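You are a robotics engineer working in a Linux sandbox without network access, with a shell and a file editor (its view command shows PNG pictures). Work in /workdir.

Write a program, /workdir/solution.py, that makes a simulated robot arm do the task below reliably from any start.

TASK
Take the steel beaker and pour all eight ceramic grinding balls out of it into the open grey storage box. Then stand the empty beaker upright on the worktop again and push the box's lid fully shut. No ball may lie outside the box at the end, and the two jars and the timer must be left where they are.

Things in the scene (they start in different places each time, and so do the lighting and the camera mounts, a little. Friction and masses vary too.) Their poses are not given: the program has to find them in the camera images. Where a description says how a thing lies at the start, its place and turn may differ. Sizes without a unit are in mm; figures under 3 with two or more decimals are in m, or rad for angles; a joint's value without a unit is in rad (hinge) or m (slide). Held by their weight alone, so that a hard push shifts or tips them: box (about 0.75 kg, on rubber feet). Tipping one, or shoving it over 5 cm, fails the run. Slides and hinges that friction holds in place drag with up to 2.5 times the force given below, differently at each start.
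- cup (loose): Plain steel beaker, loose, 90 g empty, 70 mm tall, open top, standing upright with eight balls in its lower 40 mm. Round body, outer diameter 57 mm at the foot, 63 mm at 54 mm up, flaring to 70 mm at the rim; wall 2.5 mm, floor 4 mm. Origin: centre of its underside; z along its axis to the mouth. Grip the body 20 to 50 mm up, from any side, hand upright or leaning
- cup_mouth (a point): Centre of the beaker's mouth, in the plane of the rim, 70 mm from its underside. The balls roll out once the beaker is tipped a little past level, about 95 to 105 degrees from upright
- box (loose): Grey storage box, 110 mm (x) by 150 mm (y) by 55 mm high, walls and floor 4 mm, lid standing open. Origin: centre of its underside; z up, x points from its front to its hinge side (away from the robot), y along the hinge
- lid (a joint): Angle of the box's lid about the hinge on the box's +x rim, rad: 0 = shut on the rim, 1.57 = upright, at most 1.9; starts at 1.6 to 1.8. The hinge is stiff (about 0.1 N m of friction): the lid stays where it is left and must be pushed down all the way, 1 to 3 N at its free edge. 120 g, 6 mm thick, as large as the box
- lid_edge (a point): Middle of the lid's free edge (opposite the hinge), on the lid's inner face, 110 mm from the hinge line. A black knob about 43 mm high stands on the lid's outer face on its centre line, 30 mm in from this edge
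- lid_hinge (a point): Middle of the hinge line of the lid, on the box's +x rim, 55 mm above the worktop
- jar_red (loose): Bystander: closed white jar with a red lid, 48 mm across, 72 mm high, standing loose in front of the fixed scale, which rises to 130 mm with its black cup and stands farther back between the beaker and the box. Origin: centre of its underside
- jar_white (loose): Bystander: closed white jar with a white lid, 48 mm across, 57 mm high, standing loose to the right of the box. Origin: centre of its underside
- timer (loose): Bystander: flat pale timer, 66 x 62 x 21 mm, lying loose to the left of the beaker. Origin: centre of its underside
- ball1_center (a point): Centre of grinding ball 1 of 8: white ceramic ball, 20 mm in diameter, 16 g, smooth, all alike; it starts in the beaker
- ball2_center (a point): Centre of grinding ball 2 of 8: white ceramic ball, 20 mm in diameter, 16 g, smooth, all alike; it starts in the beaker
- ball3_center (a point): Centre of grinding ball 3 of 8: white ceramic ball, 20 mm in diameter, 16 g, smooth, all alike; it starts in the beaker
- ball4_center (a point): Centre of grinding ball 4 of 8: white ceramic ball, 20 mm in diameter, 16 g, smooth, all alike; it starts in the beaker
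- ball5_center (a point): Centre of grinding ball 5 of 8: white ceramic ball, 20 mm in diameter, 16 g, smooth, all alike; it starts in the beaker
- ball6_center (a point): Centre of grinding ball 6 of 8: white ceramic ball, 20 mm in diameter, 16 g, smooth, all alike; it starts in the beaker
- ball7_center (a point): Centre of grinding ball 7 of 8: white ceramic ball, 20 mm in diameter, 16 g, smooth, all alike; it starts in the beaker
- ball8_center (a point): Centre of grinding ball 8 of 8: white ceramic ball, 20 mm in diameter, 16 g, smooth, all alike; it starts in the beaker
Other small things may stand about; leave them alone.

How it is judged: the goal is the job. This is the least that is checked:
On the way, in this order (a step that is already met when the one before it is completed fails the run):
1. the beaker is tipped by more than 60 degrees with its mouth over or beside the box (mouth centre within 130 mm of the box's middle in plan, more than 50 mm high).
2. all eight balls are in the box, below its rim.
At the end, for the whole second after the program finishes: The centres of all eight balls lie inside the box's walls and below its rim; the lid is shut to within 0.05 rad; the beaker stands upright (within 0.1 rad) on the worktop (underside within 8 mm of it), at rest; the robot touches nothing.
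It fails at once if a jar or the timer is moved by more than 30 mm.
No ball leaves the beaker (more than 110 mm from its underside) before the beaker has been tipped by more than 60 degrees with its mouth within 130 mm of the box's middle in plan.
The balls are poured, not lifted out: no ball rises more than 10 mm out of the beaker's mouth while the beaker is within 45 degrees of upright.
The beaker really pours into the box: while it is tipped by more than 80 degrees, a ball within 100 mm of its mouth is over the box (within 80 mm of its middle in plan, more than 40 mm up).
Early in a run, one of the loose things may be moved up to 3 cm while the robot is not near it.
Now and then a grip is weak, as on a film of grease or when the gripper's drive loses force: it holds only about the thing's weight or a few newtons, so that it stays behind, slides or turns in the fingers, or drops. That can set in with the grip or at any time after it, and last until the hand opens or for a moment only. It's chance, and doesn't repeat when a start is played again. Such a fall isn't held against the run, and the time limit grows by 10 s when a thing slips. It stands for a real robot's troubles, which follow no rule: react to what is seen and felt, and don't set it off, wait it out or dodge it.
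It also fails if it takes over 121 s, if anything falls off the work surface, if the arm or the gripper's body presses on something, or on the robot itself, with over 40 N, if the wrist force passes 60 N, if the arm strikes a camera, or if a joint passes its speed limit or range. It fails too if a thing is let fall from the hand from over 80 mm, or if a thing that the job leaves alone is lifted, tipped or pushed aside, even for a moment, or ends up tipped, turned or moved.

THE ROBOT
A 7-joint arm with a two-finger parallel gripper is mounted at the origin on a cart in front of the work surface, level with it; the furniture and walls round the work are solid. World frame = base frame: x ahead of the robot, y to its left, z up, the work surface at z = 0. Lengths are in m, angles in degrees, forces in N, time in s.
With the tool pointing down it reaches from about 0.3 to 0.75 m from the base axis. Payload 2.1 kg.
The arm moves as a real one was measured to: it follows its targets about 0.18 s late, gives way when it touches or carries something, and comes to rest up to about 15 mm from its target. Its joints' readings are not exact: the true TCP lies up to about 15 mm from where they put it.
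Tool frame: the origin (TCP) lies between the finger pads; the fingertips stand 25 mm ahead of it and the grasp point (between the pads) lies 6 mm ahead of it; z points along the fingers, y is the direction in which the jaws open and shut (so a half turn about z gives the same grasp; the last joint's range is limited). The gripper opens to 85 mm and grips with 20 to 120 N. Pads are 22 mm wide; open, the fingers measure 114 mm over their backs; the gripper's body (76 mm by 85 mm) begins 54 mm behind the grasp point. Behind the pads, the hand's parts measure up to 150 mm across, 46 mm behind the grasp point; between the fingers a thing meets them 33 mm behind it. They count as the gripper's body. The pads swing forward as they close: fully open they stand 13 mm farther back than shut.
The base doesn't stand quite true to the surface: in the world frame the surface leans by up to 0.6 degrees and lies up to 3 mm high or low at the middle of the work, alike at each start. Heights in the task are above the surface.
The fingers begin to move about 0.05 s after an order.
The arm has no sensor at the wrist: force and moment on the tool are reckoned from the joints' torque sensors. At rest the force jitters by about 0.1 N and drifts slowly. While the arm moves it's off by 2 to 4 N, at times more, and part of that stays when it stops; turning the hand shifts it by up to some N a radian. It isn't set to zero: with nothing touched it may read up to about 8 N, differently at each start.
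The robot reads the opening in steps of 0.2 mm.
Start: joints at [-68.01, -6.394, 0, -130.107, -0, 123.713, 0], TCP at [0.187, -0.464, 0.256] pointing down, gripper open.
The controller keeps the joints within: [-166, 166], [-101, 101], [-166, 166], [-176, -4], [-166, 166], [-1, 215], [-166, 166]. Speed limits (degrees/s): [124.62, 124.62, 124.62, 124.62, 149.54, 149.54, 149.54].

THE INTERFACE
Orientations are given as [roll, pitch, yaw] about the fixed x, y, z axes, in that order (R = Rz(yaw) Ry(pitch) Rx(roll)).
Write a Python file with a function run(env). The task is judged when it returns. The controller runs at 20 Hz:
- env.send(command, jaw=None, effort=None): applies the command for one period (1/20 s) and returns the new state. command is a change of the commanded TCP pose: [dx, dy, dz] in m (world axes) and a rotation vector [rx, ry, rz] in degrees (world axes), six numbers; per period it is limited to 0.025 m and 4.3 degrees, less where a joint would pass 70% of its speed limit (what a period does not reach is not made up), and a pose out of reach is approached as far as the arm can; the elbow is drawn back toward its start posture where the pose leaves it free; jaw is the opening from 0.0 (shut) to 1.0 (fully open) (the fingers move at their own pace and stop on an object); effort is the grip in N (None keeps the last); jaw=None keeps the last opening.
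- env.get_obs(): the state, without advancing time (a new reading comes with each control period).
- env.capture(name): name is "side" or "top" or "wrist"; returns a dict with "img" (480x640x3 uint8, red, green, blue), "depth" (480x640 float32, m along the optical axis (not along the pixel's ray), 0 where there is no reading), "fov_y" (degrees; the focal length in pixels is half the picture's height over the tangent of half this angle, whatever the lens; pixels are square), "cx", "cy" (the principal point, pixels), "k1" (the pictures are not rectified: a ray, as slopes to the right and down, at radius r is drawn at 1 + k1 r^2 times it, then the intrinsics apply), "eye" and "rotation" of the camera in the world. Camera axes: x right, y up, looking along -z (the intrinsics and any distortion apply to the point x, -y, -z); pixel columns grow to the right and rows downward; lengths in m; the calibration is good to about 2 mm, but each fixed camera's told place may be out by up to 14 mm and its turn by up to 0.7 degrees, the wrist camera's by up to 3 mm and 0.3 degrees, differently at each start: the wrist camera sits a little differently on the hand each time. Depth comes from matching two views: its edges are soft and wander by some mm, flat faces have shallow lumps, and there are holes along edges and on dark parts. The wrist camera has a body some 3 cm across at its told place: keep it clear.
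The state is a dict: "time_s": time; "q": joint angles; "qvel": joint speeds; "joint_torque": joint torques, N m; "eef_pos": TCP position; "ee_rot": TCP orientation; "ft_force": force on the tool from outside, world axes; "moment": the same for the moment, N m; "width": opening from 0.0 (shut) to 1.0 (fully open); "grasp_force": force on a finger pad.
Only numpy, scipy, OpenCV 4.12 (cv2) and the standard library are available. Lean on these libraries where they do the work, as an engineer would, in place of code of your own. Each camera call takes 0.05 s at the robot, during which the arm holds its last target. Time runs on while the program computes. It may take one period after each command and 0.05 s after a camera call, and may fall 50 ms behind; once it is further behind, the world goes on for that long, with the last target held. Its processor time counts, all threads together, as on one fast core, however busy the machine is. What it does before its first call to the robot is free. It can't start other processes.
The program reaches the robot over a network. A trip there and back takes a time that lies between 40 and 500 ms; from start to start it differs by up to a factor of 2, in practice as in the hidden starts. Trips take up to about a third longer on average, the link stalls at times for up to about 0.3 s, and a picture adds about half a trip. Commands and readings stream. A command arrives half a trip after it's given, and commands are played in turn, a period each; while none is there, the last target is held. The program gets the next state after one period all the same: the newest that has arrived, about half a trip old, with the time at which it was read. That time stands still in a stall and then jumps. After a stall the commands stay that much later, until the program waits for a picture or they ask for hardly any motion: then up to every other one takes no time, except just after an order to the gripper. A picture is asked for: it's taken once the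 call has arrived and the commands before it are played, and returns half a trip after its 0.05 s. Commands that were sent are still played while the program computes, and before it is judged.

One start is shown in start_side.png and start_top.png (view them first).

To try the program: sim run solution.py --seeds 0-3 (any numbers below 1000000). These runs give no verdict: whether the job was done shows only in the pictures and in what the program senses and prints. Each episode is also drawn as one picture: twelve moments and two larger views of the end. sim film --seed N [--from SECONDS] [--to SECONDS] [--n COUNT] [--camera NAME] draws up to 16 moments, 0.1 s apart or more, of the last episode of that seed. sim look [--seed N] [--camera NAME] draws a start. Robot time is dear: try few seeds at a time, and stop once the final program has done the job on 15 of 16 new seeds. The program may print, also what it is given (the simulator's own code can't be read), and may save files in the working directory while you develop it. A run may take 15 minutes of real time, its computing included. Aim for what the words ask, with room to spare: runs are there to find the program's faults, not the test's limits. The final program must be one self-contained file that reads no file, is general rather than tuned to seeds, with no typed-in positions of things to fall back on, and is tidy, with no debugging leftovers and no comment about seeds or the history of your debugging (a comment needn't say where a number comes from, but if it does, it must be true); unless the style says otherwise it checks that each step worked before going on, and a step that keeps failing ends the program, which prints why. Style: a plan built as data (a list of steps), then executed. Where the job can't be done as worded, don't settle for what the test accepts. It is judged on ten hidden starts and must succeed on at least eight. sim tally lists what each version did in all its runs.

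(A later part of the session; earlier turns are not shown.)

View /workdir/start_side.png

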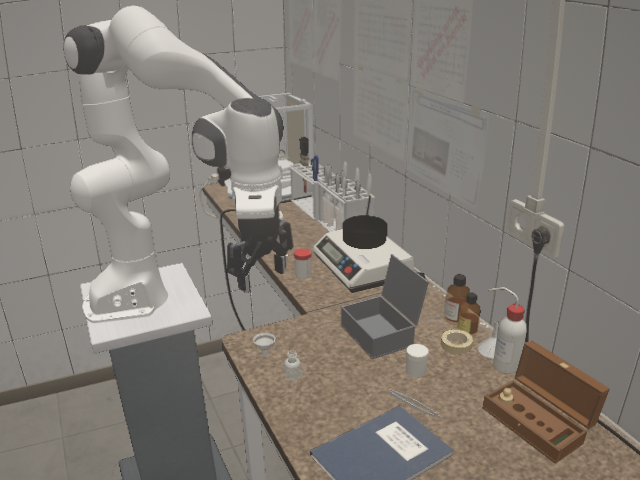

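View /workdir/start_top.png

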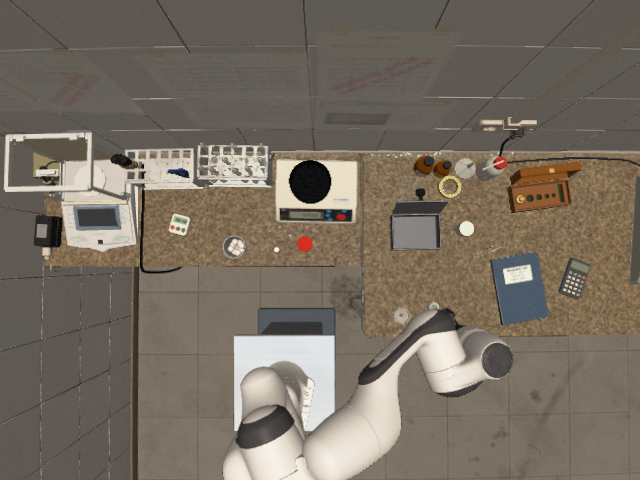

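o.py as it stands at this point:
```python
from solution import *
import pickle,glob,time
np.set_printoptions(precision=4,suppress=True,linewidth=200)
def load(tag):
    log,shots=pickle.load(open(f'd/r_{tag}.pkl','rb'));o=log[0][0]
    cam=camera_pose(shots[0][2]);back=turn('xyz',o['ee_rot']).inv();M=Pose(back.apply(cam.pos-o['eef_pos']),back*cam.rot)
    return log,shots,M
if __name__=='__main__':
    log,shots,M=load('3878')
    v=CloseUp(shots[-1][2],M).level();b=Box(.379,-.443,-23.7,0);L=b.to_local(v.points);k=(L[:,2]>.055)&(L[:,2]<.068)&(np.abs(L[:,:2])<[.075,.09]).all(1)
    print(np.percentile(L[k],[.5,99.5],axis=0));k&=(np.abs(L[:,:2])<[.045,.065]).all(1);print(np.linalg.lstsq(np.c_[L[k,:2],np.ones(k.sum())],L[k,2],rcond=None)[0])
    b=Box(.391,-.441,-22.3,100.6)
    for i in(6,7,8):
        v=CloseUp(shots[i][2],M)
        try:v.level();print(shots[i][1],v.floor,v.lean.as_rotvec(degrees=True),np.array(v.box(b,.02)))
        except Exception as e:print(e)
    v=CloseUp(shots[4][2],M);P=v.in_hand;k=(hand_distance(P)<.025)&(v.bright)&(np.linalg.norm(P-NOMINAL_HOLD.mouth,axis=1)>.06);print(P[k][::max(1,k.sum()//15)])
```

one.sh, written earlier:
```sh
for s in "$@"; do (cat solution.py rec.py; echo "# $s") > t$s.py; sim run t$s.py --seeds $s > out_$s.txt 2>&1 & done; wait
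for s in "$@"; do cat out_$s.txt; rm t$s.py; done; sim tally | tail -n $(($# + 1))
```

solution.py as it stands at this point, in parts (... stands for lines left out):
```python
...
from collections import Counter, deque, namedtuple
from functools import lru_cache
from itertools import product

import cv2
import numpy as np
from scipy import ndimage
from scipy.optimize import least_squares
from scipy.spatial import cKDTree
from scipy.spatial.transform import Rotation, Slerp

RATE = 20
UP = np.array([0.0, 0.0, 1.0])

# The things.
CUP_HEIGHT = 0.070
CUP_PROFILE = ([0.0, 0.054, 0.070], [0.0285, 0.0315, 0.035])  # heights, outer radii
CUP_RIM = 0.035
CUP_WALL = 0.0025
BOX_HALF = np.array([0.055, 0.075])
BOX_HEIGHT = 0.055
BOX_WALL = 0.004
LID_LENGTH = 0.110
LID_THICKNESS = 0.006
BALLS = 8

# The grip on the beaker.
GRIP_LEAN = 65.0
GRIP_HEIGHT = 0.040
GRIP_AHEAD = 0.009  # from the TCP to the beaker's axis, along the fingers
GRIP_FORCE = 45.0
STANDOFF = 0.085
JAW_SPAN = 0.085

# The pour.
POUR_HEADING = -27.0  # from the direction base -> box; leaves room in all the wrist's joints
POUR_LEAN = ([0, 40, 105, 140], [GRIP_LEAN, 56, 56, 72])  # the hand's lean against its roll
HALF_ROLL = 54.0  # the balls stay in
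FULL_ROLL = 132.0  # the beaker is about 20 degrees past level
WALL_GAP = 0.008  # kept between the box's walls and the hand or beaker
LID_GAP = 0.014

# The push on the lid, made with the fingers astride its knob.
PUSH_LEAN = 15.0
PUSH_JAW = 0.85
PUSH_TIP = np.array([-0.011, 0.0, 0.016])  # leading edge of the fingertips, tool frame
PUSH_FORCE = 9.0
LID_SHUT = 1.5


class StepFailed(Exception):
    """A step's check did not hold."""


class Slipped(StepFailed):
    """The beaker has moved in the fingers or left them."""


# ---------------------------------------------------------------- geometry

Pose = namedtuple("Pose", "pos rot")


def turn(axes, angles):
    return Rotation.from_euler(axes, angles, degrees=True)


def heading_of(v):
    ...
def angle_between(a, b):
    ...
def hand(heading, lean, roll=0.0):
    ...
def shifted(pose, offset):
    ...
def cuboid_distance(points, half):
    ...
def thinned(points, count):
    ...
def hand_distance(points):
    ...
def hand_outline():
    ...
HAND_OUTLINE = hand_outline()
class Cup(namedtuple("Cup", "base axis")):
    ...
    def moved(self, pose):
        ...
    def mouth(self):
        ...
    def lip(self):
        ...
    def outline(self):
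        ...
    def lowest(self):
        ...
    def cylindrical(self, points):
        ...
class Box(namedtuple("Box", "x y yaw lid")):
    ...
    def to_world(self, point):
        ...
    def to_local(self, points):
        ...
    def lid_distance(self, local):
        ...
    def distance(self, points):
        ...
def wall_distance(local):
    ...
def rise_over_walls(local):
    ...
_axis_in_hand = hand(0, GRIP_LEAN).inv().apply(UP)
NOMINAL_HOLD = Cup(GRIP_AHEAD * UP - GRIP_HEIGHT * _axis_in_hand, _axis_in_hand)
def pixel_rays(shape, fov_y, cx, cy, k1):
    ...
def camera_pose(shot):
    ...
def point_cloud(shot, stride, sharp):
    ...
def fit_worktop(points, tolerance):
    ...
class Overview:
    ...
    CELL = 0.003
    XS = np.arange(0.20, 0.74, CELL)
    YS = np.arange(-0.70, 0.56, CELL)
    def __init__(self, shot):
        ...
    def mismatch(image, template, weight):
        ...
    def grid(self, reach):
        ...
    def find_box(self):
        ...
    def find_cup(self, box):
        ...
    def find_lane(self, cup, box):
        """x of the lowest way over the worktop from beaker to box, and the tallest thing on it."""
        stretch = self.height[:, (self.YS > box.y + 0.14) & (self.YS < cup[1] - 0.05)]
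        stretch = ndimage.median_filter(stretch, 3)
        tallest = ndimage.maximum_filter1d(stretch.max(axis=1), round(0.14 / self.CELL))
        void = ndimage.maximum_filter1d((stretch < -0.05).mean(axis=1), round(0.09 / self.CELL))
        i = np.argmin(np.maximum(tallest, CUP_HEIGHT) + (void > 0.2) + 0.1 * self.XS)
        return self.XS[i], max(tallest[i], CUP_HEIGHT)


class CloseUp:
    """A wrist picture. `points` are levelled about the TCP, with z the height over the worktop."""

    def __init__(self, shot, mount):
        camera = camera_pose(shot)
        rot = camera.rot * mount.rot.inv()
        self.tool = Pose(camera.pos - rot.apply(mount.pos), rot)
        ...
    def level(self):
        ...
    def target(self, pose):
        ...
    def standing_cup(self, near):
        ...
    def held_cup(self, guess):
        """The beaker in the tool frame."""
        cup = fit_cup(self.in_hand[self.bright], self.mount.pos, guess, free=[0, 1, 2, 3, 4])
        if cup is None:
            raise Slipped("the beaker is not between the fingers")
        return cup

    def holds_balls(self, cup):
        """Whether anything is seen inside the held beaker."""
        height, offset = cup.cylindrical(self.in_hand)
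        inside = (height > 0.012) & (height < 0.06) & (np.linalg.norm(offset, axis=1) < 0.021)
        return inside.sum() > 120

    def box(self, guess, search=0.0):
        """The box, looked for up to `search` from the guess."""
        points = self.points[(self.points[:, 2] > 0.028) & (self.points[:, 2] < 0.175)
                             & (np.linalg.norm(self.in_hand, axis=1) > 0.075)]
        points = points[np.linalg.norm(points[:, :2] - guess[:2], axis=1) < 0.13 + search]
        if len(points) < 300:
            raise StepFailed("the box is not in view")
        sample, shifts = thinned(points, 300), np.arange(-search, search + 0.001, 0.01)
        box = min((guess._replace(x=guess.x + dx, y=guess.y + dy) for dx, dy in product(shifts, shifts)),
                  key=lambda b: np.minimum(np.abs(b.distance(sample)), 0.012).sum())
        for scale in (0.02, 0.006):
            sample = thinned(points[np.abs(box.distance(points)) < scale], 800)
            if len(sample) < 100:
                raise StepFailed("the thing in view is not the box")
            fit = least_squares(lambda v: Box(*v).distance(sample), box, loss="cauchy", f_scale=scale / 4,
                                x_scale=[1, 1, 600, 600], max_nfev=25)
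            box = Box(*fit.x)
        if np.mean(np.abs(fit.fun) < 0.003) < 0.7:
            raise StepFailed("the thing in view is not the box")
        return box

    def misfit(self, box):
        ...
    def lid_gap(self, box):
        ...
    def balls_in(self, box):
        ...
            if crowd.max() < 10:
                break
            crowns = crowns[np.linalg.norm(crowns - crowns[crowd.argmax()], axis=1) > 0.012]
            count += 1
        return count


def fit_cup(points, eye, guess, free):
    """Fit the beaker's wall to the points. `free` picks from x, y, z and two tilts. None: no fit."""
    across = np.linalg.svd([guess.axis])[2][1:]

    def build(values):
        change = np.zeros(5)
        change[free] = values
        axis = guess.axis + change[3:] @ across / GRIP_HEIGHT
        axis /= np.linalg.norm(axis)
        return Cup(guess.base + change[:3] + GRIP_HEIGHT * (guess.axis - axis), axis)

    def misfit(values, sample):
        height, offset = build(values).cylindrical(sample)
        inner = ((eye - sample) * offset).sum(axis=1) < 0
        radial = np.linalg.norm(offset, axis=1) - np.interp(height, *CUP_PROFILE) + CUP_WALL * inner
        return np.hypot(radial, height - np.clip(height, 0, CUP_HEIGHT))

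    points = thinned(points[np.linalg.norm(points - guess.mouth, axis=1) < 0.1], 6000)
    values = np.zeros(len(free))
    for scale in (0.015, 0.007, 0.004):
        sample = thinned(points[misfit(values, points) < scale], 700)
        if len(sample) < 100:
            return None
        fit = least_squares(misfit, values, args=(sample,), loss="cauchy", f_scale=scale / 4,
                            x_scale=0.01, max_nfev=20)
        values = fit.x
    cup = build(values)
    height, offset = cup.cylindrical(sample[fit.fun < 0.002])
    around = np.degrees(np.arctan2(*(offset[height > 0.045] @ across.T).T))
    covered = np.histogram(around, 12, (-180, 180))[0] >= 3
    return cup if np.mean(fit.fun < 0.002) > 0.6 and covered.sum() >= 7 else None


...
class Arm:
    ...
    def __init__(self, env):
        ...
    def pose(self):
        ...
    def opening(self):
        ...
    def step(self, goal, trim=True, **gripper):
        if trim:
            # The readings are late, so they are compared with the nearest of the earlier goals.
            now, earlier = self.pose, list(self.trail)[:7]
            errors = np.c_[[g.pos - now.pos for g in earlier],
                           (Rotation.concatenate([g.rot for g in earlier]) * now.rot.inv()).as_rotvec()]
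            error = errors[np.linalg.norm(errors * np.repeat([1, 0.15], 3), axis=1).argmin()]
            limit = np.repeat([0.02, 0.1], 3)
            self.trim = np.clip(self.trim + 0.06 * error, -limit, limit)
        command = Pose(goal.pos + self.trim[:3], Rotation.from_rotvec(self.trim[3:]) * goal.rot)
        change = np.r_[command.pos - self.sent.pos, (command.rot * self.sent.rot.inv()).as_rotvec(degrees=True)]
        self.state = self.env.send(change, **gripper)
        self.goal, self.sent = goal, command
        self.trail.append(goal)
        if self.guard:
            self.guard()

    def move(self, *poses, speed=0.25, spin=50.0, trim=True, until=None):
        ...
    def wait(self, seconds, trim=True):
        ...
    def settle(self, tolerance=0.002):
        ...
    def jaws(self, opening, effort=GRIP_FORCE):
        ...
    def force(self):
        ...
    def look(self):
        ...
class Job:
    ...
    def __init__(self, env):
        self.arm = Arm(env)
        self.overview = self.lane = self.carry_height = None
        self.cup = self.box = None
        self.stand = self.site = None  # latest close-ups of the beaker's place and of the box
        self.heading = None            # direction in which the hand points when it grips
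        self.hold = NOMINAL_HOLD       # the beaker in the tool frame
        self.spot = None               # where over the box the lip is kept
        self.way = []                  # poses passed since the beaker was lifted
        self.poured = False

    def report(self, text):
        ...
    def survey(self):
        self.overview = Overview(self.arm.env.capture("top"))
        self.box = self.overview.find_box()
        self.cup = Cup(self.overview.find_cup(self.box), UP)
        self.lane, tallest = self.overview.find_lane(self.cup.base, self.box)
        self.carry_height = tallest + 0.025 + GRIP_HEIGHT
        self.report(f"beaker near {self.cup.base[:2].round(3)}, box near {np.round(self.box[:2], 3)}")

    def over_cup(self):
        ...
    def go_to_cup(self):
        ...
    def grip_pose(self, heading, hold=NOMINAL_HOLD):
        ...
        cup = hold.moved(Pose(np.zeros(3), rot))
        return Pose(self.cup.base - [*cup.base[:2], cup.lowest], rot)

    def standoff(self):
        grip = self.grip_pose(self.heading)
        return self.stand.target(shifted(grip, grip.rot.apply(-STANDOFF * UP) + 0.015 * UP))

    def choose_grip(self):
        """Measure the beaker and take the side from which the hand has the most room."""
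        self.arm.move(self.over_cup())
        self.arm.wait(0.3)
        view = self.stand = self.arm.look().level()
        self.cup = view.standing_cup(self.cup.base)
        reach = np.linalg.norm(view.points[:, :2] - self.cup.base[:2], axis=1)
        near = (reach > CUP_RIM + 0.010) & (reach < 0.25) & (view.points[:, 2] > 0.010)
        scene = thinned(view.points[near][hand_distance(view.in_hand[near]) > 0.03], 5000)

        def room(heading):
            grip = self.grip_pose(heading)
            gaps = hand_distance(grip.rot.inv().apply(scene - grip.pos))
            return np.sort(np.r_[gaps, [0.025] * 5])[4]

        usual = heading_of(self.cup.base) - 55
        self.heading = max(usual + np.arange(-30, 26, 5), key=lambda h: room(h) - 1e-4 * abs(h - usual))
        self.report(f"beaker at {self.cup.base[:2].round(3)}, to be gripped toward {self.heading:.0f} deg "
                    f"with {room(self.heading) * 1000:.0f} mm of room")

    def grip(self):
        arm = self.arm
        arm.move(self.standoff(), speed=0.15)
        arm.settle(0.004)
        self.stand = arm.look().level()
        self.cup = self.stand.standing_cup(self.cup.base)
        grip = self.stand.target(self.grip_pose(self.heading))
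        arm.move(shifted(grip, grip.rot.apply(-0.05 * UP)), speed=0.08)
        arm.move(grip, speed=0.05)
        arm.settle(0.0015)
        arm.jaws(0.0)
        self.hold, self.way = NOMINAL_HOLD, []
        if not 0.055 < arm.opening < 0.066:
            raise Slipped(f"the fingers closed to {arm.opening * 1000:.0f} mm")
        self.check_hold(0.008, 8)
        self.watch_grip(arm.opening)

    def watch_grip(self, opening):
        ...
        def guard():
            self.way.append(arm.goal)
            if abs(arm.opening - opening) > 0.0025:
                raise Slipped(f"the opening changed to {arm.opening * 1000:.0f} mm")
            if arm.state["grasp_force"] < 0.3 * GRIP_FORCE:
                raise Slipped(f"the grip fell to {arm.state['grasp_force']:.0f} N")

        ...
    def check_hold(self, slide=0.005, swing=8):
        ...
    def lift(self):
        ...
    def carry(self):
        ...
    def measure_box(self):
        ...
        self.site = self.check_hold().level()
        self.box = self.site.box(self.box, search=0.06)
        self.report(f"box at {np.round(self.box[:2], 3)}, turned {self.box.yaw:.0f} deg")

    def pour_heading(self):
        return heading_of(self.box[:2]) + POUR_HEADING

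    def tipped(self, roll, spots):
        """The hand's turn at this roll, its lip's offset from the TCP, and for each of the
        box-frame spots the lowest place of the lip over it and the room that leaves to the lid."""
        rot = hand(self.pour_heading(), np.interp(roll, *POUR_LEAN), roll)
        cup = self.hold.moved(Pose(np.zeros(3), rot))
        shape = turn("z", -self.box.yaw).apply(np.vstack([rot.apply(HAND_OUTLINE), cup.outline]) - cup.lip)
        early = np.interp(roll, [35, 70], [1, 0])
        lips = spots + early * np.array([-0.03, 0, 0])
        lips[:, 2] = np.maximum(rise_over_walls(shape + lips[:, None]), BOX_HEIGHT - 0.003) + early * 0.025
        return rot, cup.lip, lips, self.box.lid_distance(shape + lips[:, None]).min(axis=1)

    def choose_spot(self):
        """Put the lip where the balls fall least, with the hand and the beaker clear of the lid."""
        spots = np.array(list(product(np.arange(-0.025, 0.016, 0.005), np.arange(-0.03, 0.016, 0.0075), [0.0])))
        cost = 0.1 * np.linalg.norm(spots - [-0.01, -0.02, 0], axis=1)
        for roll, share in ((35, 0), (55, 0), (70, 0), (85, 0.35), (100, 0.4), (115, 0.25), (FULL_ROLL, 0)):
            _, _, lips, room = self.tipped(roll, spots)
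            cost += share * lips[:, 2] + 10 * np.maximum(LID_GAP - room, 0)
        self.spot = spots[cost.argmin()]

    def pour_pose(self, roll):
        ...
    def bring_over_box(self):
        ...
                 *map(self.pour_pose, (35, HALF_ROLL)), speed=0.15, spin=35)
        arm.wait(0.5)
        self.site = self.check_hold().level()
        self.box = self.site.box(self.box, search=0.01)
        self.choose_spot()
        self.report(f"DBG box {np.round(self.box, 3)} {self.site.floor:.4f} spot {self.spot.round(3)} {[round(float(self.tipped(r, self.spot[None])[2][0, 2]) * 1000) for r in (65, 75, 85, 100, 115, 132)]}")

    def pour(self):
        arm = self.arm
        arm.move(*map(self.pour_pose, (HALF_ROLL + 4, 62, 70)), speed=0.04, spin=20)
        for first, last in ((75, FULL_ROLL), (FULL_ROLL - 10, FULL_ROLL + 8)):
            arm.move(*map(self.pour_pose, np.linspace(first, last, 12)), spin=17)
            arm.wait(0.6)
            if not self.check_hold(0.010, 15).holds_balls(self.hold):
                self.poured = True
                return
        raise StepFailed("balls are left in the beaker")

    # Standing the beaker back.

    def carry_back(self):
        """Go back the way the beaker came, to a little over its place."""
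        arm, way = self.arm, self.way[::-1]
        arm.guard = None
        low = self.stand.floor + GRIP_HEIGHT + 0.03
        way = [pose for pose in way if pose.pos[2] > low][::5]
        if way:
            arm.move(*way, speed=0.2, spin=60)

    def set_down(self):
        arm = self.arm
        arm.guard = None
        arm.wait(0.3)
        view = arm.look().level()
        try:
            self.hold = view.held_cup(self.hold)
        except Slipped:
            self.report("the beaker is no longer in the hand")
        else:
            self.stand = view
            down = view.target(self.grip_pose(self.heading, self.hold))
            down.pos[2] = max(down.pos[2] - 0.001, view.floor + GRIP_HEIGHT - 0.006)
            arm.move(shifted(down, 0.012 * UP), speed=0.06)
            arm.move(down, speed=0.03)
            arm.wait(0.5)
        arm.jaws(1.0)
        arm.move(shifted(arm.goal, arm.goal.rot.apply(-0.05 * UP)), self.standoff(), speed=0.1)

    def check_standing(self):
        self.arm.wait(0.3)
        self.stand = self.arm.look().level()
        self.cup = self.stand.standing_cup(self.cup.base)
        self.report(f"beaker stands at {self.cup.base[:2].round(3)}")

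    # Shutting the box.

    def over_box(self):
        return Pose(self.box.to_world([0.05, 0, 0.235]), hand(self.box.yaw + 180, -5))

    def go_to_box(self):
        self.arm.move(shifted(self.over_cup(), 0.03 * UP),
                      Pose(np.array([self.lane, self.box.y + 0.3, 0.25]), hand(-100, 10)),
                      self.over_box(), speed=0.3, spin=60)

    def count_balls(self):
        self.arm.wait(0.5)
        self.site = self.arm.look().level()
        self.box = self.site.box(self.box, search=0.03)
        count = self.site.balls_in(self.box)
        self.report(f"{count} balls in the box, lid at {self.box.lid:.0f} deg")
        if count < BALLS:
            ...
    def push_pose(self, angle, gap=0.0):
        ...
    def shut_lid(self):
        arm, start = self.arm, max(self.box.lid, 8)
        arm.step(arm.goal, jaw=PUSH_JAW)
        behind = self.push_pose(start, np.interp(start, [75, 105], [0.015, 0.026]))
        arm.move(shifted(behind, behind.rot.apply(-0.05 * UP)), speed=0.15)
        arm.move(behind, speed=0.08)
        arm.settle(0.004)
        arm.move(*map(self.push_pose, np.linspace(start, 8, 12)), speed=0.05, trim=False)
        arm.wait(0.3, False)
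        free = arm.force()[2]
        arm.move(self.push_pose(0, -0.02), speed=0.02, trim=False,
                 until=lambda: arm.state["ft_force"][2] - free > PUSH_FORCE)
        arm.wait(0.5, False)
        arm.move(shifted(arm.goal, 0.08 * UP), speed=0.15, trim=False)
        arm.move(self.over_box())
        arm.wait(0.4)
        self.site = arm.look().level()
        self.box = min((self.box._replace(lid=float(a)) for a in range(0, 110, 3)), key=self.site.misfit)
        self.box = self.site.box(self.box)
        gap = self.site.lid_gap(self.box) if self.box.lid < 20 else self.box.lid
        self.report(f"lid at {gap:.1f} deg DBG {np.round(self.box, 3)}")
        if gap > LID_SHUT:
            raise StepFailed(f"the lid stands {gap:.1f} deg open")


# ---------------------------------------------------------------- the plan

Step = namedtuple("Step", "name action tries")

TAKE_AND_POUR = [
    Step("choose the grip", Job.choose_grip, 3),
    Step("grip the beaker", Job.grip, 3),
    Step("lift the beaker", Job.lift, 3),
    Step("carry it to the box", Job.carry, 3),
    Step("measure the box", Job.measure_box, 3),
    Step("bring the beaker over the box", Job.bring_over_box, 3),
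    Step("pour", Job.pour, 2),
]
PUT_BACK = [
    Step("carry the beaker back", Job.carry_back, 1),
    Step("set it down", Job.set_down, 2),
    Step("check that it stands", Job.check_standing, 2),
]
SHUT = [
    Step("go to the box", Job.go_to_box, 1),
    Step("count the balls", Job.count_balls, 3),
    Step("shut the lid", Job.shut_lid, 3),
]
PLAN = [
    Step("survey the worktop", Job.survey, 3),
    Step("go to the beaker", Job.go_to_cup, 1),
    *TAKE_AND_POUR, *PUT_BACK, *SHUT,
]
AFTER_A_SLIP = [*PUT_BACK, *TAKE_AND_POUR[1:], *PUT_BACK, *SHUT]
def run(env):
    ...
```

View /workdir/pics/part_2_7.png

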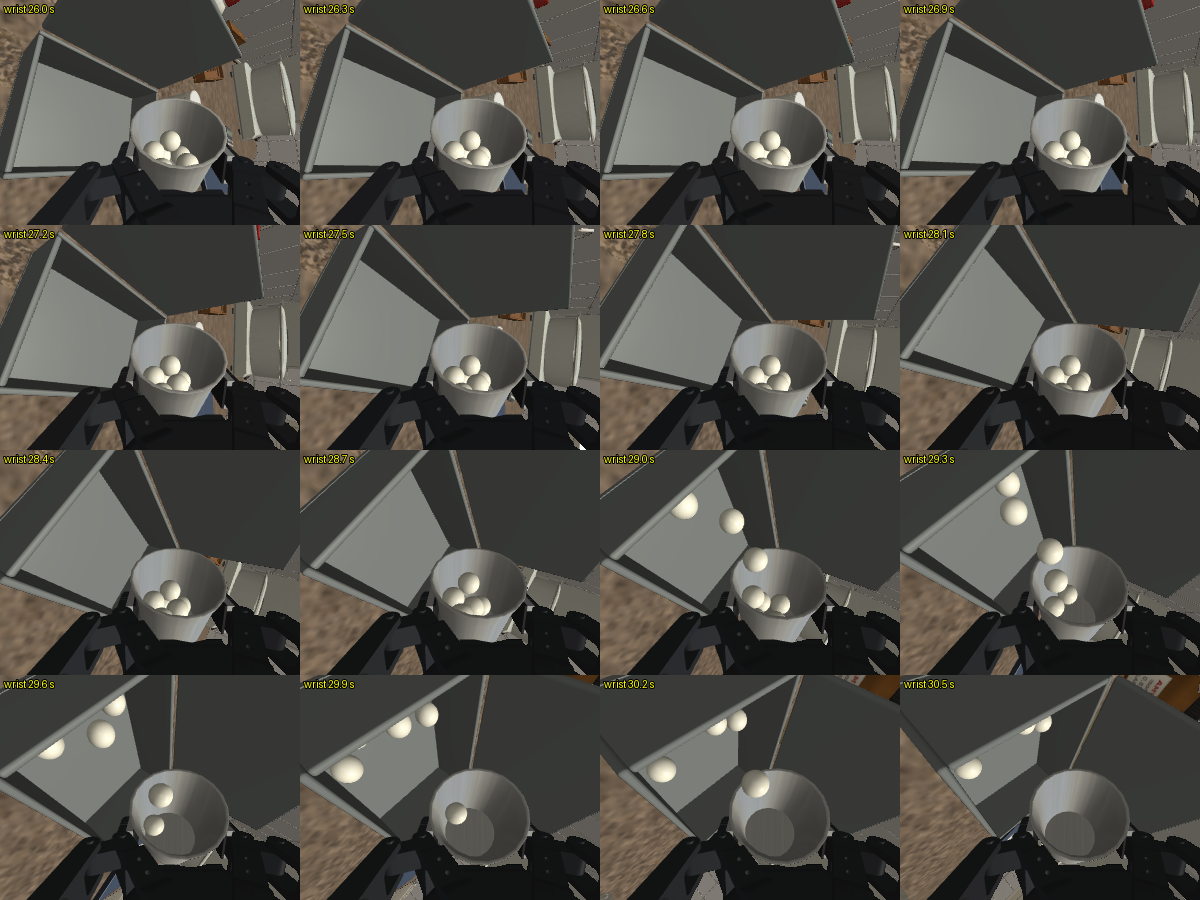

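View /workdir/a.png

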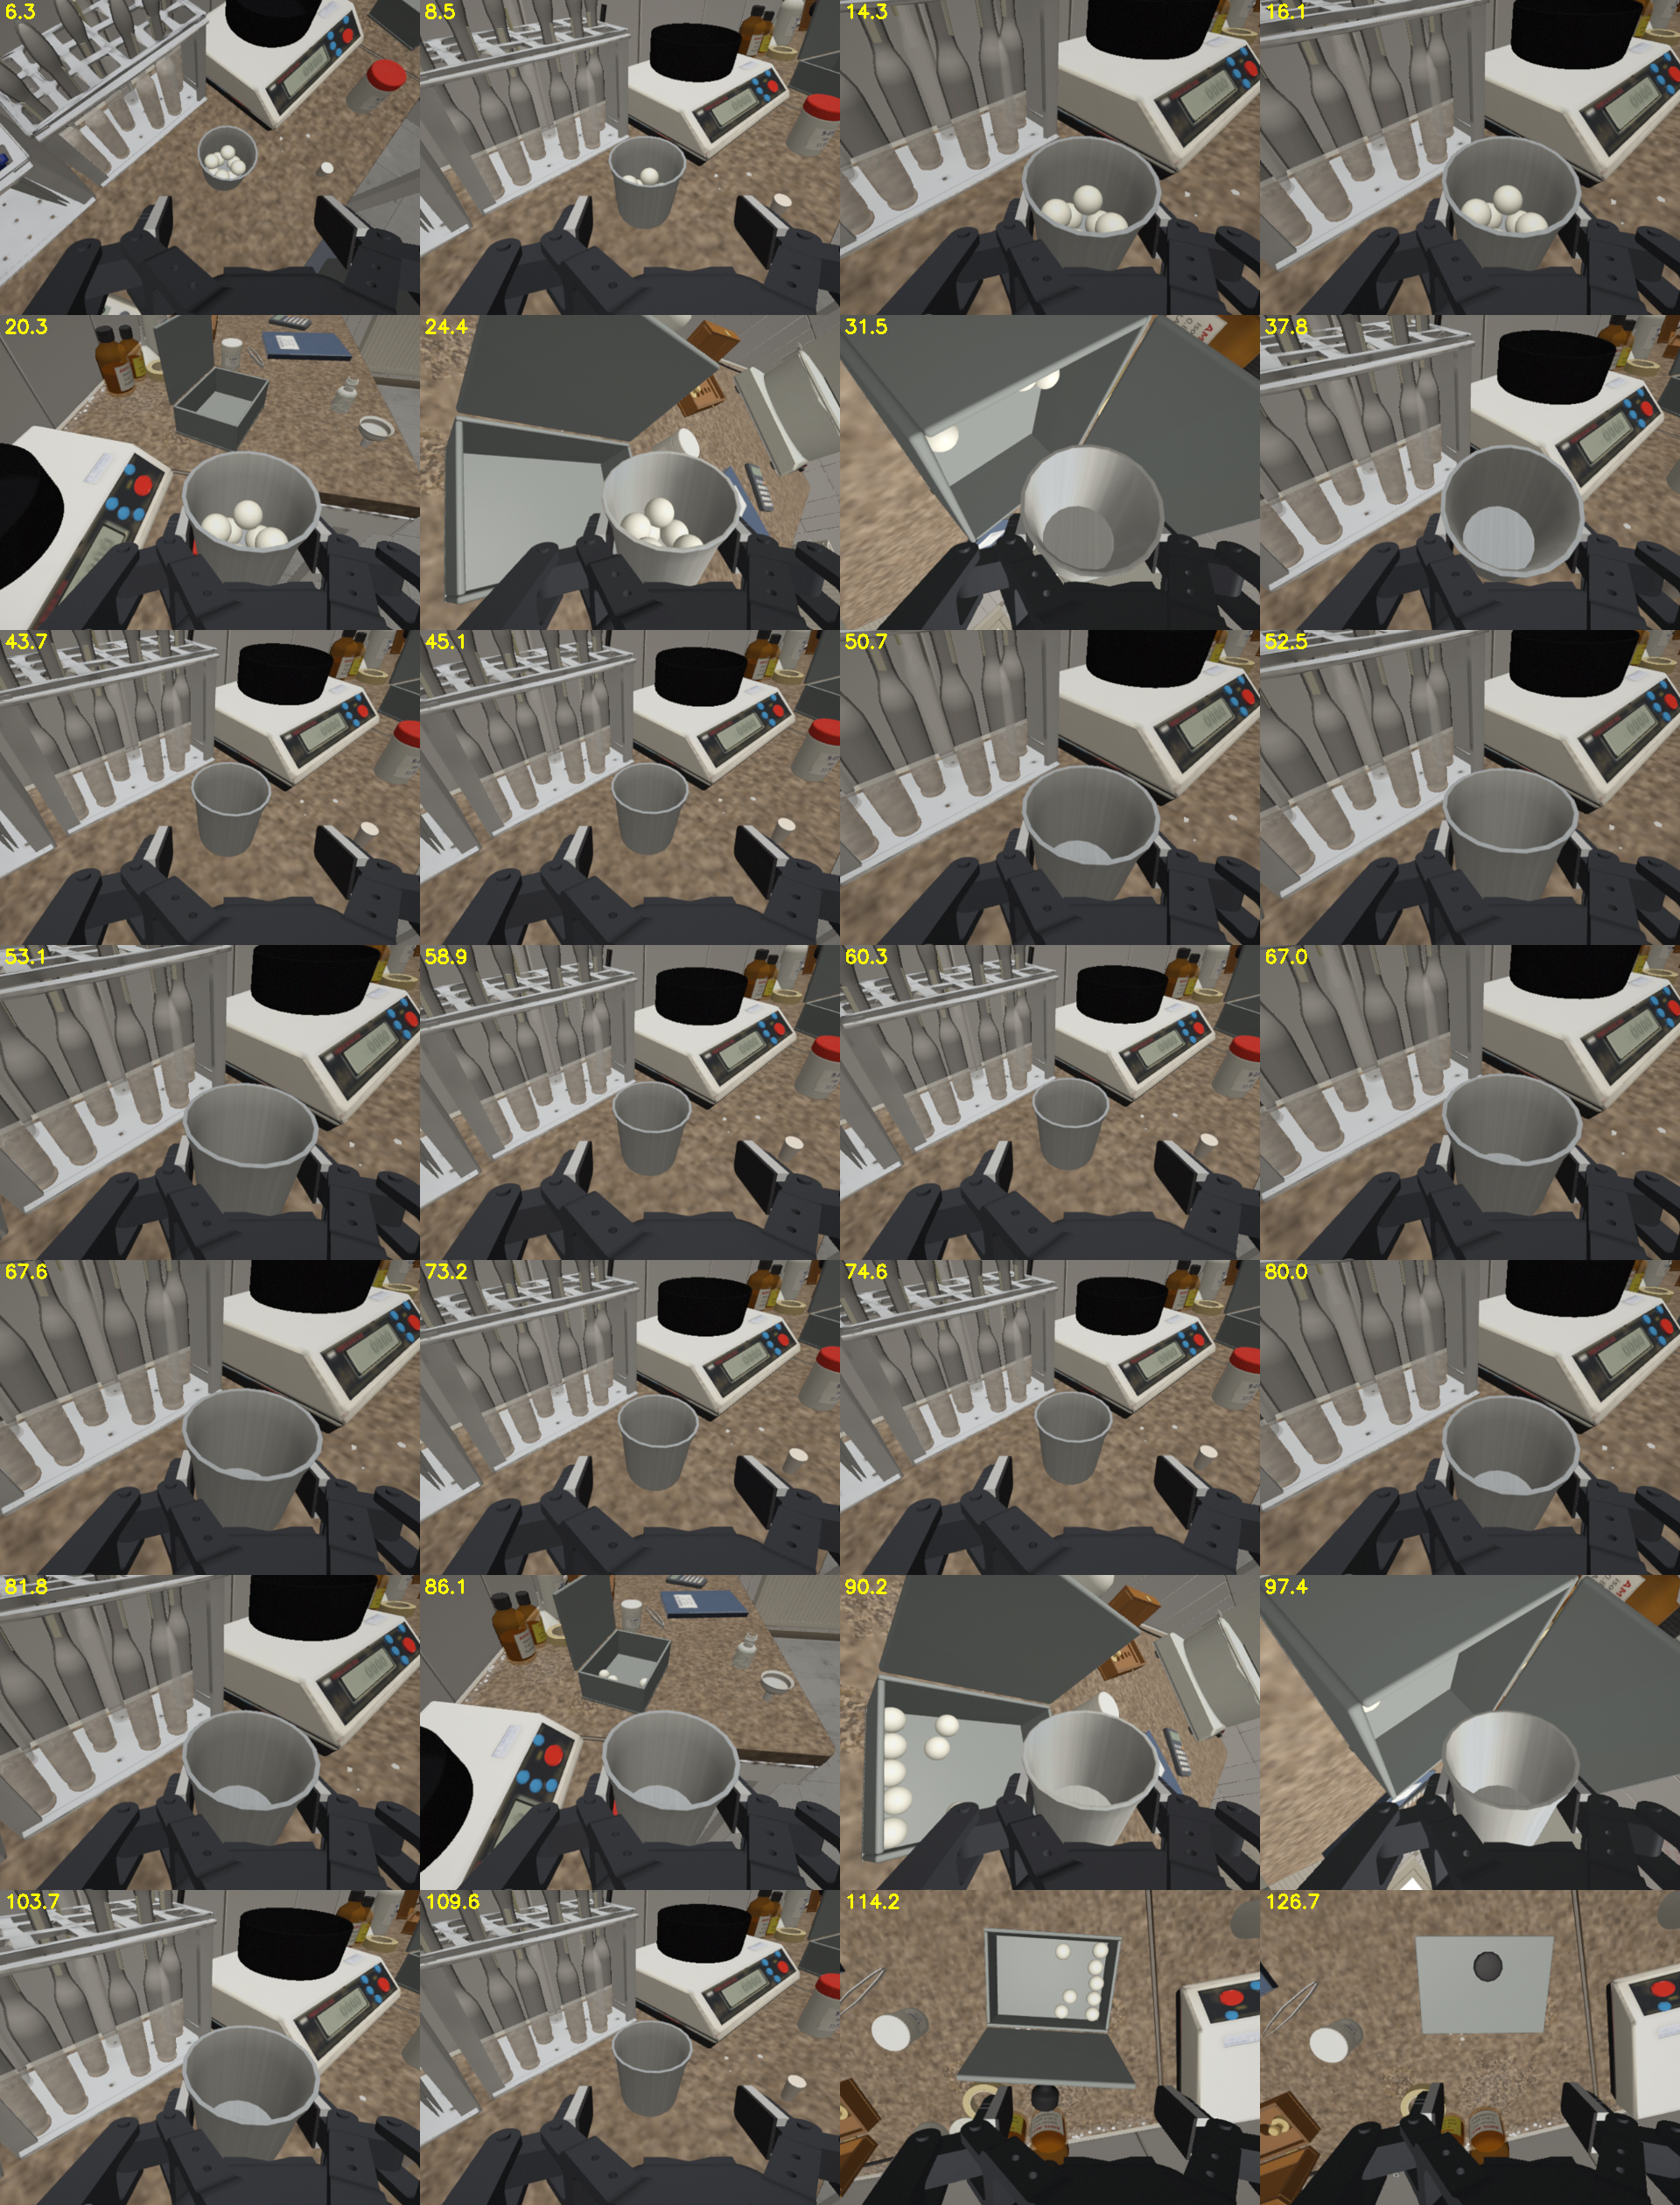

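```bash
cd /workdir; cat > ed.py <<'E'
s=open('solution.py').read()
def rep(a,b):
    global s
    assert s.count(a)==1,a
    s=s.replace(a,b)
def between(a,b,new):
    global s
    i=s.index(a);j=s.index(b,i) if b else len(s);s=s[:i]+new+s[j:]
rep('GRIP_HEIGHT = 0.040','GRIP_HEIGHT = 0.033')
rep('GRIP_AHEAD = 0.009','GRIP_AHEAD = 0.010')
rep('limit = np.repeat([0.02, 0.1], 3)','limit = np.repeat([0.03, 0.15], 3)')
rep('''class CloseUp:''','''    def obstacles(self, box):
        """A function that gives the height of whatever, other than the box, stands near each point."""
        x, y = np.meshgrid(self.XS, self.YS, indexing="ij")
        local = box.to_local(np.c_[x.ravel(), y.ravel(), np.zeros(x.size)])
        on_box = cuboid_distance(local[:, :2] - [0.03, 0], [0.11, 0.10]).reshape(x.shape) < 0
        height = ndimage.median_filter(np.where(on_box, 0, self.height), 3)
        disc = (np.hypot(*self.grid(TOP_ERROR)) <= TOP_ERROR).astype(np.uint8)
        return RegularGridInterpolator((self.XS, self.YS), cv2.dilate(height, disc), "nearest",
                                       bounds_error=False, fill_value=0.0)


class CloseUp:''')
s=s.replace('CUP_HEIGHT)\n\n\n    def obstacles','CUP_HEIGHT)\n\n    def obstacles')
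rep('from scipy.optimize','from scipy.interpolate import RegularGridInterpolator\nfrom scipy.optimize')
rep('UP = np.array([0.0, 0.0, 1.0])\n','UP = np.array([0.0, 0.0, 1.0])\nTOP_ERROR = 0.030  # how far the top camera may misplace a thing\n')
between('    def holds_balls(','    def box(self','')
rep('''def fit_cup(''','''def holds_balls(points, eye, cup):
    """Whether the points inside the beaker cover a fair part of a ball."""
    height, offset = cup.cylindrical(points)
    inside = (height > 0.012) & (height < 0.06) & (np.linalg.norm(offset, axis=1) < 0.021)
    spacing = np.linalg.norm(points[inside] - eye, axis=1) * POINT_SPACING
    print("DBG area", round((spacing ** 2).sum() * 1e6))
    return (spacing ** 2).sum() > 50e-6


def fit_cup(''')
rep('\n# The things.','POINT_SPACING = 0.0055  # rad, between the points kept from a wrist picture\n\n# The things.')
rep('''        self.overview = Overview(self.arm.env.capture("top"))
        self.box = self.overview.find_box()
        self.cup = Cup(self.overview.find_cup(self.box), UP)
        self.lane, tallest = self.overview.find_lane(self.cup.base, self.box)
''','''        overview = Overview(self.arm.env.capture("top"))
        self.box = overview.find_box()
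        self.cup = Cup(overview.find_cup(self.box), UP)
        self.obstacles = overview.obstacles(self.box)
        self.lane, tallest = overview.find_lane(self.cup.base, self.box)
''')
rep('self.overview = self.lane = self.carry_height = None','self.obstacles = self.lane = self.carry_height = None')
rep('        self.poured = False\n','        self.full, self.holding = True, False\n')
rep('''        self.cup = view.standing_cup(self.cup.base)
        reach''','''        self.cup = view.standing_cup(self.cup.base)
        self.full = holds_balls(view.points, view.eye, self.cup)
        reach''')
rep('''        arm.settle(0.004)
        self.stand = arm''','''        arm.settle(0.005)
        self.stand = arm''')
rep('arm.settle(0.0015)','arm.settle(0.0025)')
rep('self.hold, self.way = NOMINAL_HOLD, []','self.hold, self.way, self.holding = NOMINAL_HOLD, [], True')
rep('self.check_hold(0.008, 8)','self.check_hold(0.010, 8)')
rep('opening) > 0.0025','opening) > 0.0018')
rep('< 0.3 * GRIP_FORCE','< 0.6 * GRIP_FORCE')
between('    def tipped(','    def choose_spot','''    def tipped(self, roll, spots):
        """The hand's turn at this roll and the lip's offset from the TCP; then, for each box-frame
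        spot, the lowest place for the lip over it and the room that leaves to the lid."""
        rot = hand(self.pour_heading(), np.interp(roll, *POUR_LEAN), roll)
        cup = self.hold.moved(Pose(np.zeros(3), rot))
        shape = turn("z", -self.box.yaw).apply(np.vstack([rot.apply(HAND_OUTLINE), cup.outline]) - cup.lip)
        early = np.interp(roll, [35, 70], [1, 0])
        lips = spots + early * np.array([-0.03, 0, 0])
        placed = shape + lips[:, None]
        ground = self.obstacles(self.box.to_world(placed.reshape(-1, 3))[:, :2]).reshape(placed.shape[:2])
        rise = np.maximum(rise_over_walls(placed), (ground + WALL_GAP - placed[..., 2]).max(axis=1))
        lips[:, 2] = np.maximum(rise, LOWEST_LIP) + early * 0.025
        return rot, cup.lip, lips, self.box.lid_distance(shape + lips[:, None]).min(axis=1)

''')
rep('LID_GAP = 0.014\n','LID_GAP = 0.014\nLOWEST_LIP = 0.052\n')
between('    def pour(self','    def check_standing','''    def pour(self):
        arm = self.arm
        arm.move(*map(self.pour_pose, (HALF_ROLL + 4, 62, 70)), speed=0.04, spin=20)
        for first, last in ((75, FULL_ROLL), (FULL_ROLL - 6, FULL_ROLL + 8)):
            arm.move(*map(self.pour_pose, np.linspace(first, last, 12)), spin=17)
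            arm.wait(0.6)
            # The tumbling balls work the beaker round in the pads by some degrees.
            view = self.check_hold(0.015, 25)
            self.full = holds_balls(view.in_hand, view.mount.pos, self.hold)
            if not self.full:
                return
        raise Slipped("balls are left in the beaker")

    # Standing the beaker back.

    def carry_back(self):
        """Go back the way the beaker came, at carrying height, to a little over its place."""
        arm, z = self.arm, self.stand.floor + self.carry_height
        arm.guard = self.feel_for_loss
        away = [pose for pose in self.way[::-1] if np.linalg.norm((pose.pos - self.way[0].pos)[:2]) > 0.01]
        if away:
            raised = [shifted(pose, max(z - pose.pos[2], 0) * UP) for pose in away[::5] + self.way[:1]]
            arm.move(*raised, speed=0.2, spin=60)
            arm.move(shifted(self.way[0], 0.03 * UP), speed=0.15)

    def feel_for_loss(self):
        if self.arm.opening < 0.045:
            raise Dropped("the fingers are empty")

    def set_down(self):
        arm = self.arm
        arm.guard = None
        arm.wait(0.3)
        self.feel_for_loss()
        self.stand = arm.look().level()
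        try:
            self.hold = self.stand.held_cup(self.hold)
        except Slipped:
            self.report("the beaker's lie in the fingers is unclear: lowering it to where it was gripped")
            down = Pose(self.stand.target(self.grip_pose(self.heading)).pos, arm.goal.rot)
        else:
            down = self.stand.target(self.grip_pose(self.heading, self.hold))
            down.pos[2] = max(down.pos[2] - 0.001, self.stand.floor + GRIP_HEIGHT - 0.004)
        arm.move(shifted(down, 0.012 * UP), speed=0.06)
        arm.move(down, speed=0.03)
        arm.wait(0.5)
        arm.jaws(1.0)
        self.holding = False
        arm.move(shifted(arm.goal, arm.goal.rot.apply(-0.05 * UP)), self.standoff(), speed=0.1)

    def back_off(self):
        """After a drop: open the hand, rise, and expect the beaker under where the hand was."""
        arm = self.arm
        arm.guard, self.holding = None, False
        self.cup = Cup(arm.pose.pos * [1, 1, 0], UP)
        arm.jaws(1.0)
        arm.move(Pose(np.array([*arm.goal.pos[:2], 0.22]), arm.goal.rot), speed=0.15)

''')
rep('''

# ---------------------------------------------------------------- geometry''','''

class Dropped(StepFailed):
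    """The beaker has left the fingers."""


# ---------------------------------------------------------------- geometry''')
rep('has moved in the fingers or left them.','no longer lies in the fingers as it should.')
rep('''            self.way.append(arm.goal)
''','''            self.way.append(arm.goal)
            self.feel_for_loss()
''')
between('Step = namedtuple',None,'''# A step is tried up to `tries` times, and is skipped unless the job's flag named `only_if` is set.
Step = namedtuple("Step", "name action tries only_if", defaults=[None])

PUT_BACK = [
    Step("carry the beaker back", Job.carry_back, 2, "holding"),
    Step("set the beaker down", Job.set_down, 2, "holding"),
]
FROM_THE_BEAKER_ON = [
    Step("inspect the beaker", Job.inspect_cup, 3),
    Step("grip the beaker", Job.grip, 3, "full"),
    Step("lift the beaker", Job.lift, 3, "full"),
    Step("carry the beaker to the box", Job.carry, 3, "full"),
    Step("measure the box", Job.measure_box, 3, "full"),
    Step("bring the beaker over the box", Job.bring_over_box, 3, "full"),
    Step("pour", Job.pour, 3, "full"),
    *PUT_BACK,
    Step("see the beaker stand", Job.check_standing, 2),
    Step("go to the box", Job.go_to_box, 1),
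    Step("count the balls", Job.count_balls, 3),
    Step("shut the lid", Job.shut_lid, 3),
]
PLAN = [
    Step("survey the worktop", Job.survey, 3),
    Step("go to the beaker", Job.go_to_cup, 1),
    *FROM_THE_BEAKER_ON,
]
# What takes the place of the remaining steps after these failures; any other step is tried again.
RECOVERY = {
    Slipped: [*PUT_BACK, *FROM_THE_BEAKER_ON],
    Dropped: [Step("back off", Job.back_off, 1), *FROM_THE_BEAKER_ON],
}


def run(env):
    job, steps, failures = Job(env), deque(PLAN), Counter()
    while steps:
        step = steps[0]
        try:
            if step.only_if is None or getattr(job, step.only_if):
                step.action(job)
            steps.popleft()
        except StepFailed as failure:
            failures[step.name] += 1
            job.report(f"could not {step.name}: {failure}")
            if failures[step.name] >= step.tries:
                job.report("giving up")
                return
            steps = deque(RECOVERY.get(type(failure), steps))
    job.report("done")
''')
rep('def choose_grip','def inspect_cup')
rep('''"""Measure the beaker and take the side from which the hand has the most room."""''','''"""Measure the beaker, look into it, and take the side from which the hand has the most room."""''')
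open('solution.py','w').write(s)
E
python3 ed.py; cat > o2.py <<'E'
from o import *
log,shots,M=load('9271')
for i in (2,):
    v=CloseUp(shots[i][2],M).level();c=v.standing_cup(np.array([.52,.11,0]));holds_balls(v.points,v.eye,c)
for i in (10,16):
    v=CloseUp(shots[i][2],M).level();c=v.standing_cup(np.array([.52,.11,0]));holds_balls(v.points,v.eye,c)
for i in (4,7,8,9,12,13,17):
    v=CloseUp(shots[i][2],M);c=v.held_cup(NOMINAL_HOLD);print(shots[i][1],c,angle_between(c.axis,-UP));holds_balls(v.in_hand,M.pos,c)
for tag in('3241','1997','5613','6124','9973'):
    log,shots,M=load(tag);r=np.array([np.abs(l[0]['qvel'])/[124.6,124.6,124.6,124.6,149.5,149.5,149.5] for l in log]);i=r.max(1).argmax();print(tag,log[i][0]['time_s'],r[i].round(2))
    q=np.array([l[0]['q'] for l in log]);print(q.min(0).round(),q.max(0).round())
E
python3 o2.py; sh one.sh 7 9
```

```text
DBG area 915
DBG area 0
DBG area 0
14.2917 Cup(base=array([ 0.0344, -0.0001,  0.0245]), axis=array([-0.9116,  0.0012, -0.4111])) 65.72858816893016
DBG area 654
24.4333 Cup(base=array([0.0343, 0.0004, 0.0244]), axis=array([-0.9115, -0.0015, -0.4114])) 65.71000058997933
DBG area 681
31.525 Cup(base=array([0.0262, 0.0002, 0.0348]), axis=array([-0.7498,  0.0005, -0.6617])) 48.57287232187568
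DBG area 0
37.7917 Cup(base=array([0.0261, 0.0004, 0.0343]), axis=array([-0.7527, -0.0069, -0.6583])) 48.82671421293325
DBG area 0
50.675 Cup(base=array([ 0.0342, -0.    ,  0.0256]), axis=array([-0.9117,  0.0018, -0.4109])) 65.73908176331382
DBG area 0
52.4917 Cup(base=array([ 0.0363, -0.0002,  0.0216]), axis=array([-0.9516,  0.0044, -0.3073])) 72.10618646110498
DBG area 0
67.0 Cup(base=array([0.0296, 0.0002, 0.0226]), axis=array([-0.9281, -0.0031, -0.3722])) 68.14587728353625
DBG area 0
3241 49.7667 [0.03 0.23 0.   0.16 0.65 0.01 0.54]
[ -68.  -32.  -30. -161. -145.  113. -147.] [  57.   31.   54. -107.   22.  161.    0.]
1997 48.5333 [0.11 0.43 0.05 0.   0.42 0.07 0.5 ]
[ -68.  -21.  -33. -154. -145.  110. -148.] [  51.   31.   52. -106.   17.  165.    0.]
5613 7.45 [0.14 0.43 0.32 0.   0.59 0.41 0.56]
[ -68.  -40.  -38. -167. -142.  103. -150.] [ 60.  34.  65. -85.  17. 154.   0.]
6124 7.9083 [0.07 0.41 0.08 0.   0.54 0.37 0.52]
[ -68.  -34.  -36. -162. -138.  103. -150.] [ 62.  31.  64. -91.  18. 157.   0.]
9973 43.6667 [0.06 0.47 0.1  0.   0.4  0.09 0.52]
[ -68.  -33.  -31. -161. -135.  106. -150.] [ 56.  34.  57. -89.  15. 157.   0.]
seed 7: ran (63.95 s, 0.42 s of it while the program computed)
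  peaks (forces smoothed over 0.04 s; joint_speed as a share of its limit): {'wrist_N': 11.92, 'joint_speed': 0.5}
  printed:
    tag 9271
    [  0.0 s] beaker near [0.524 0.116], box near [ 0.482 -0.388]
    DBG area 911
    [  5.7 s] beaker at [0.528 0.114], to be gripped toward -43 deg with 25 mm of room
    [ 13.1 s] DBG hold 2.0 mm 0.3 deg [-2.   0.1 -0.1] 59.0 49
    [ 15.1 s] DBG hold 0.1 mm 0.2 deg [-2.1  0.1 -0. ] 59.0 49
    [ 19.3 s] DBG hold 0.1 mm 0.2 deg [-2.2  0.1 -0.1] 59.0 49
    [ 19.3 s] box at [ 0.464 -0.39 ], turned -16 deg
    [ 23.4 s] DBG hold 0.2 mm 0.3 deg [-2.   0.2 -0. ] 59.0 49
    [ 23.4 s] DBG box [  0.455  -0.392 -15.833  93.186] 0.0074 spot [0.005 0.008 0.   ] [98, 82, 72, 54, 52, 52]
    [ 30.5 s] DBG hold 3.0 mm 5.4 deg [-1.9 -0.1 -3. ] 58.8 55
    DBG area 0
    [ 43.4 s] beaker stands at [0.53  0.118]
    [ 48.2 s] 8 balls in the box, lid at 95 deg
    [ 62.0 s] lid at 0.0 deg DBG [  0.46   -0.398 -17.474   1.318]
    [ 62.0 s] done
seed 7 drawn, picture: /workdir/pics/film_21_7.png
1 run
seed 9: ran (63.15 s, 0.57 s of it while the program computed)
  peaks (forces smoothed over 0.04 s; joint_speed as a share of its limit): {'wrist_N': 10.8, 'joint_speed': 0.51}
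  printed:
    tag 9973
    [  0.0 s] beaker near [0.452 0.152], box near [ 0.554 -0.358]
    DBG area 962
    [  5.7 s] beaker at [0.441 0.146], to be gripped toward -37 deg with 25 mm of room
    [ 13.1 s] DBG hold 2.9 mm 0.5 deg [-2.  -1.9  1. ] 59.7 48
    [ 15.0 s] DBG hold 0.5 mm 0.2 deg [-2.4 -2.   0.7] 59.7 48
    [ 18.6 s] DBG hold 0.3 mm 0.3 deg [-2.1 -1.9  0.8] 59.7 49
    [ 18.6 s] box at [ 0.553 -0.347], turned 2 deg
    [ 22.9 s] DBG hold 0.2 mm 0.3 deg [-2.2 -1.7  0.7] 59.7 49
    [ 22.9 s] DBG box [ 0.55  -0.356  1.573 99.379] 0.0075 spot [0.005 0.    0.   ] [100, 86, 76, 60, 52, 52]
    [ 30.0 s] DBG hold 2.4 mm 4.3 deg [-2.3 -2.2 -1.7] 59.4 49
    DBG area 0
    [ 42.6 s] beaker stands at [0.443 0.151]
    [ 47.0 s] 8 balls in the box, lid at 100 deg
    [ 61.1 s] lid at 0.0 deg DBG [ 0.556 -0.357  0.181  1.129]
    [ 61.1 s] done
seed 9 drawn, picture: /workdir/pics/film_20_9.png
1 run
version 11, t9.py: 1 runs, on seeds 9; peak wrist force 11 N, highest fall 76 mm, largest shift of a thing to be left alone 0 mm
version 12, t7.py: 1 runs, on seeds 7; peak wrist force 12 N, highest fall 60 mm, largest shift of a thing to be left alone 0 mm
The program as it stands hasn't run.
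```

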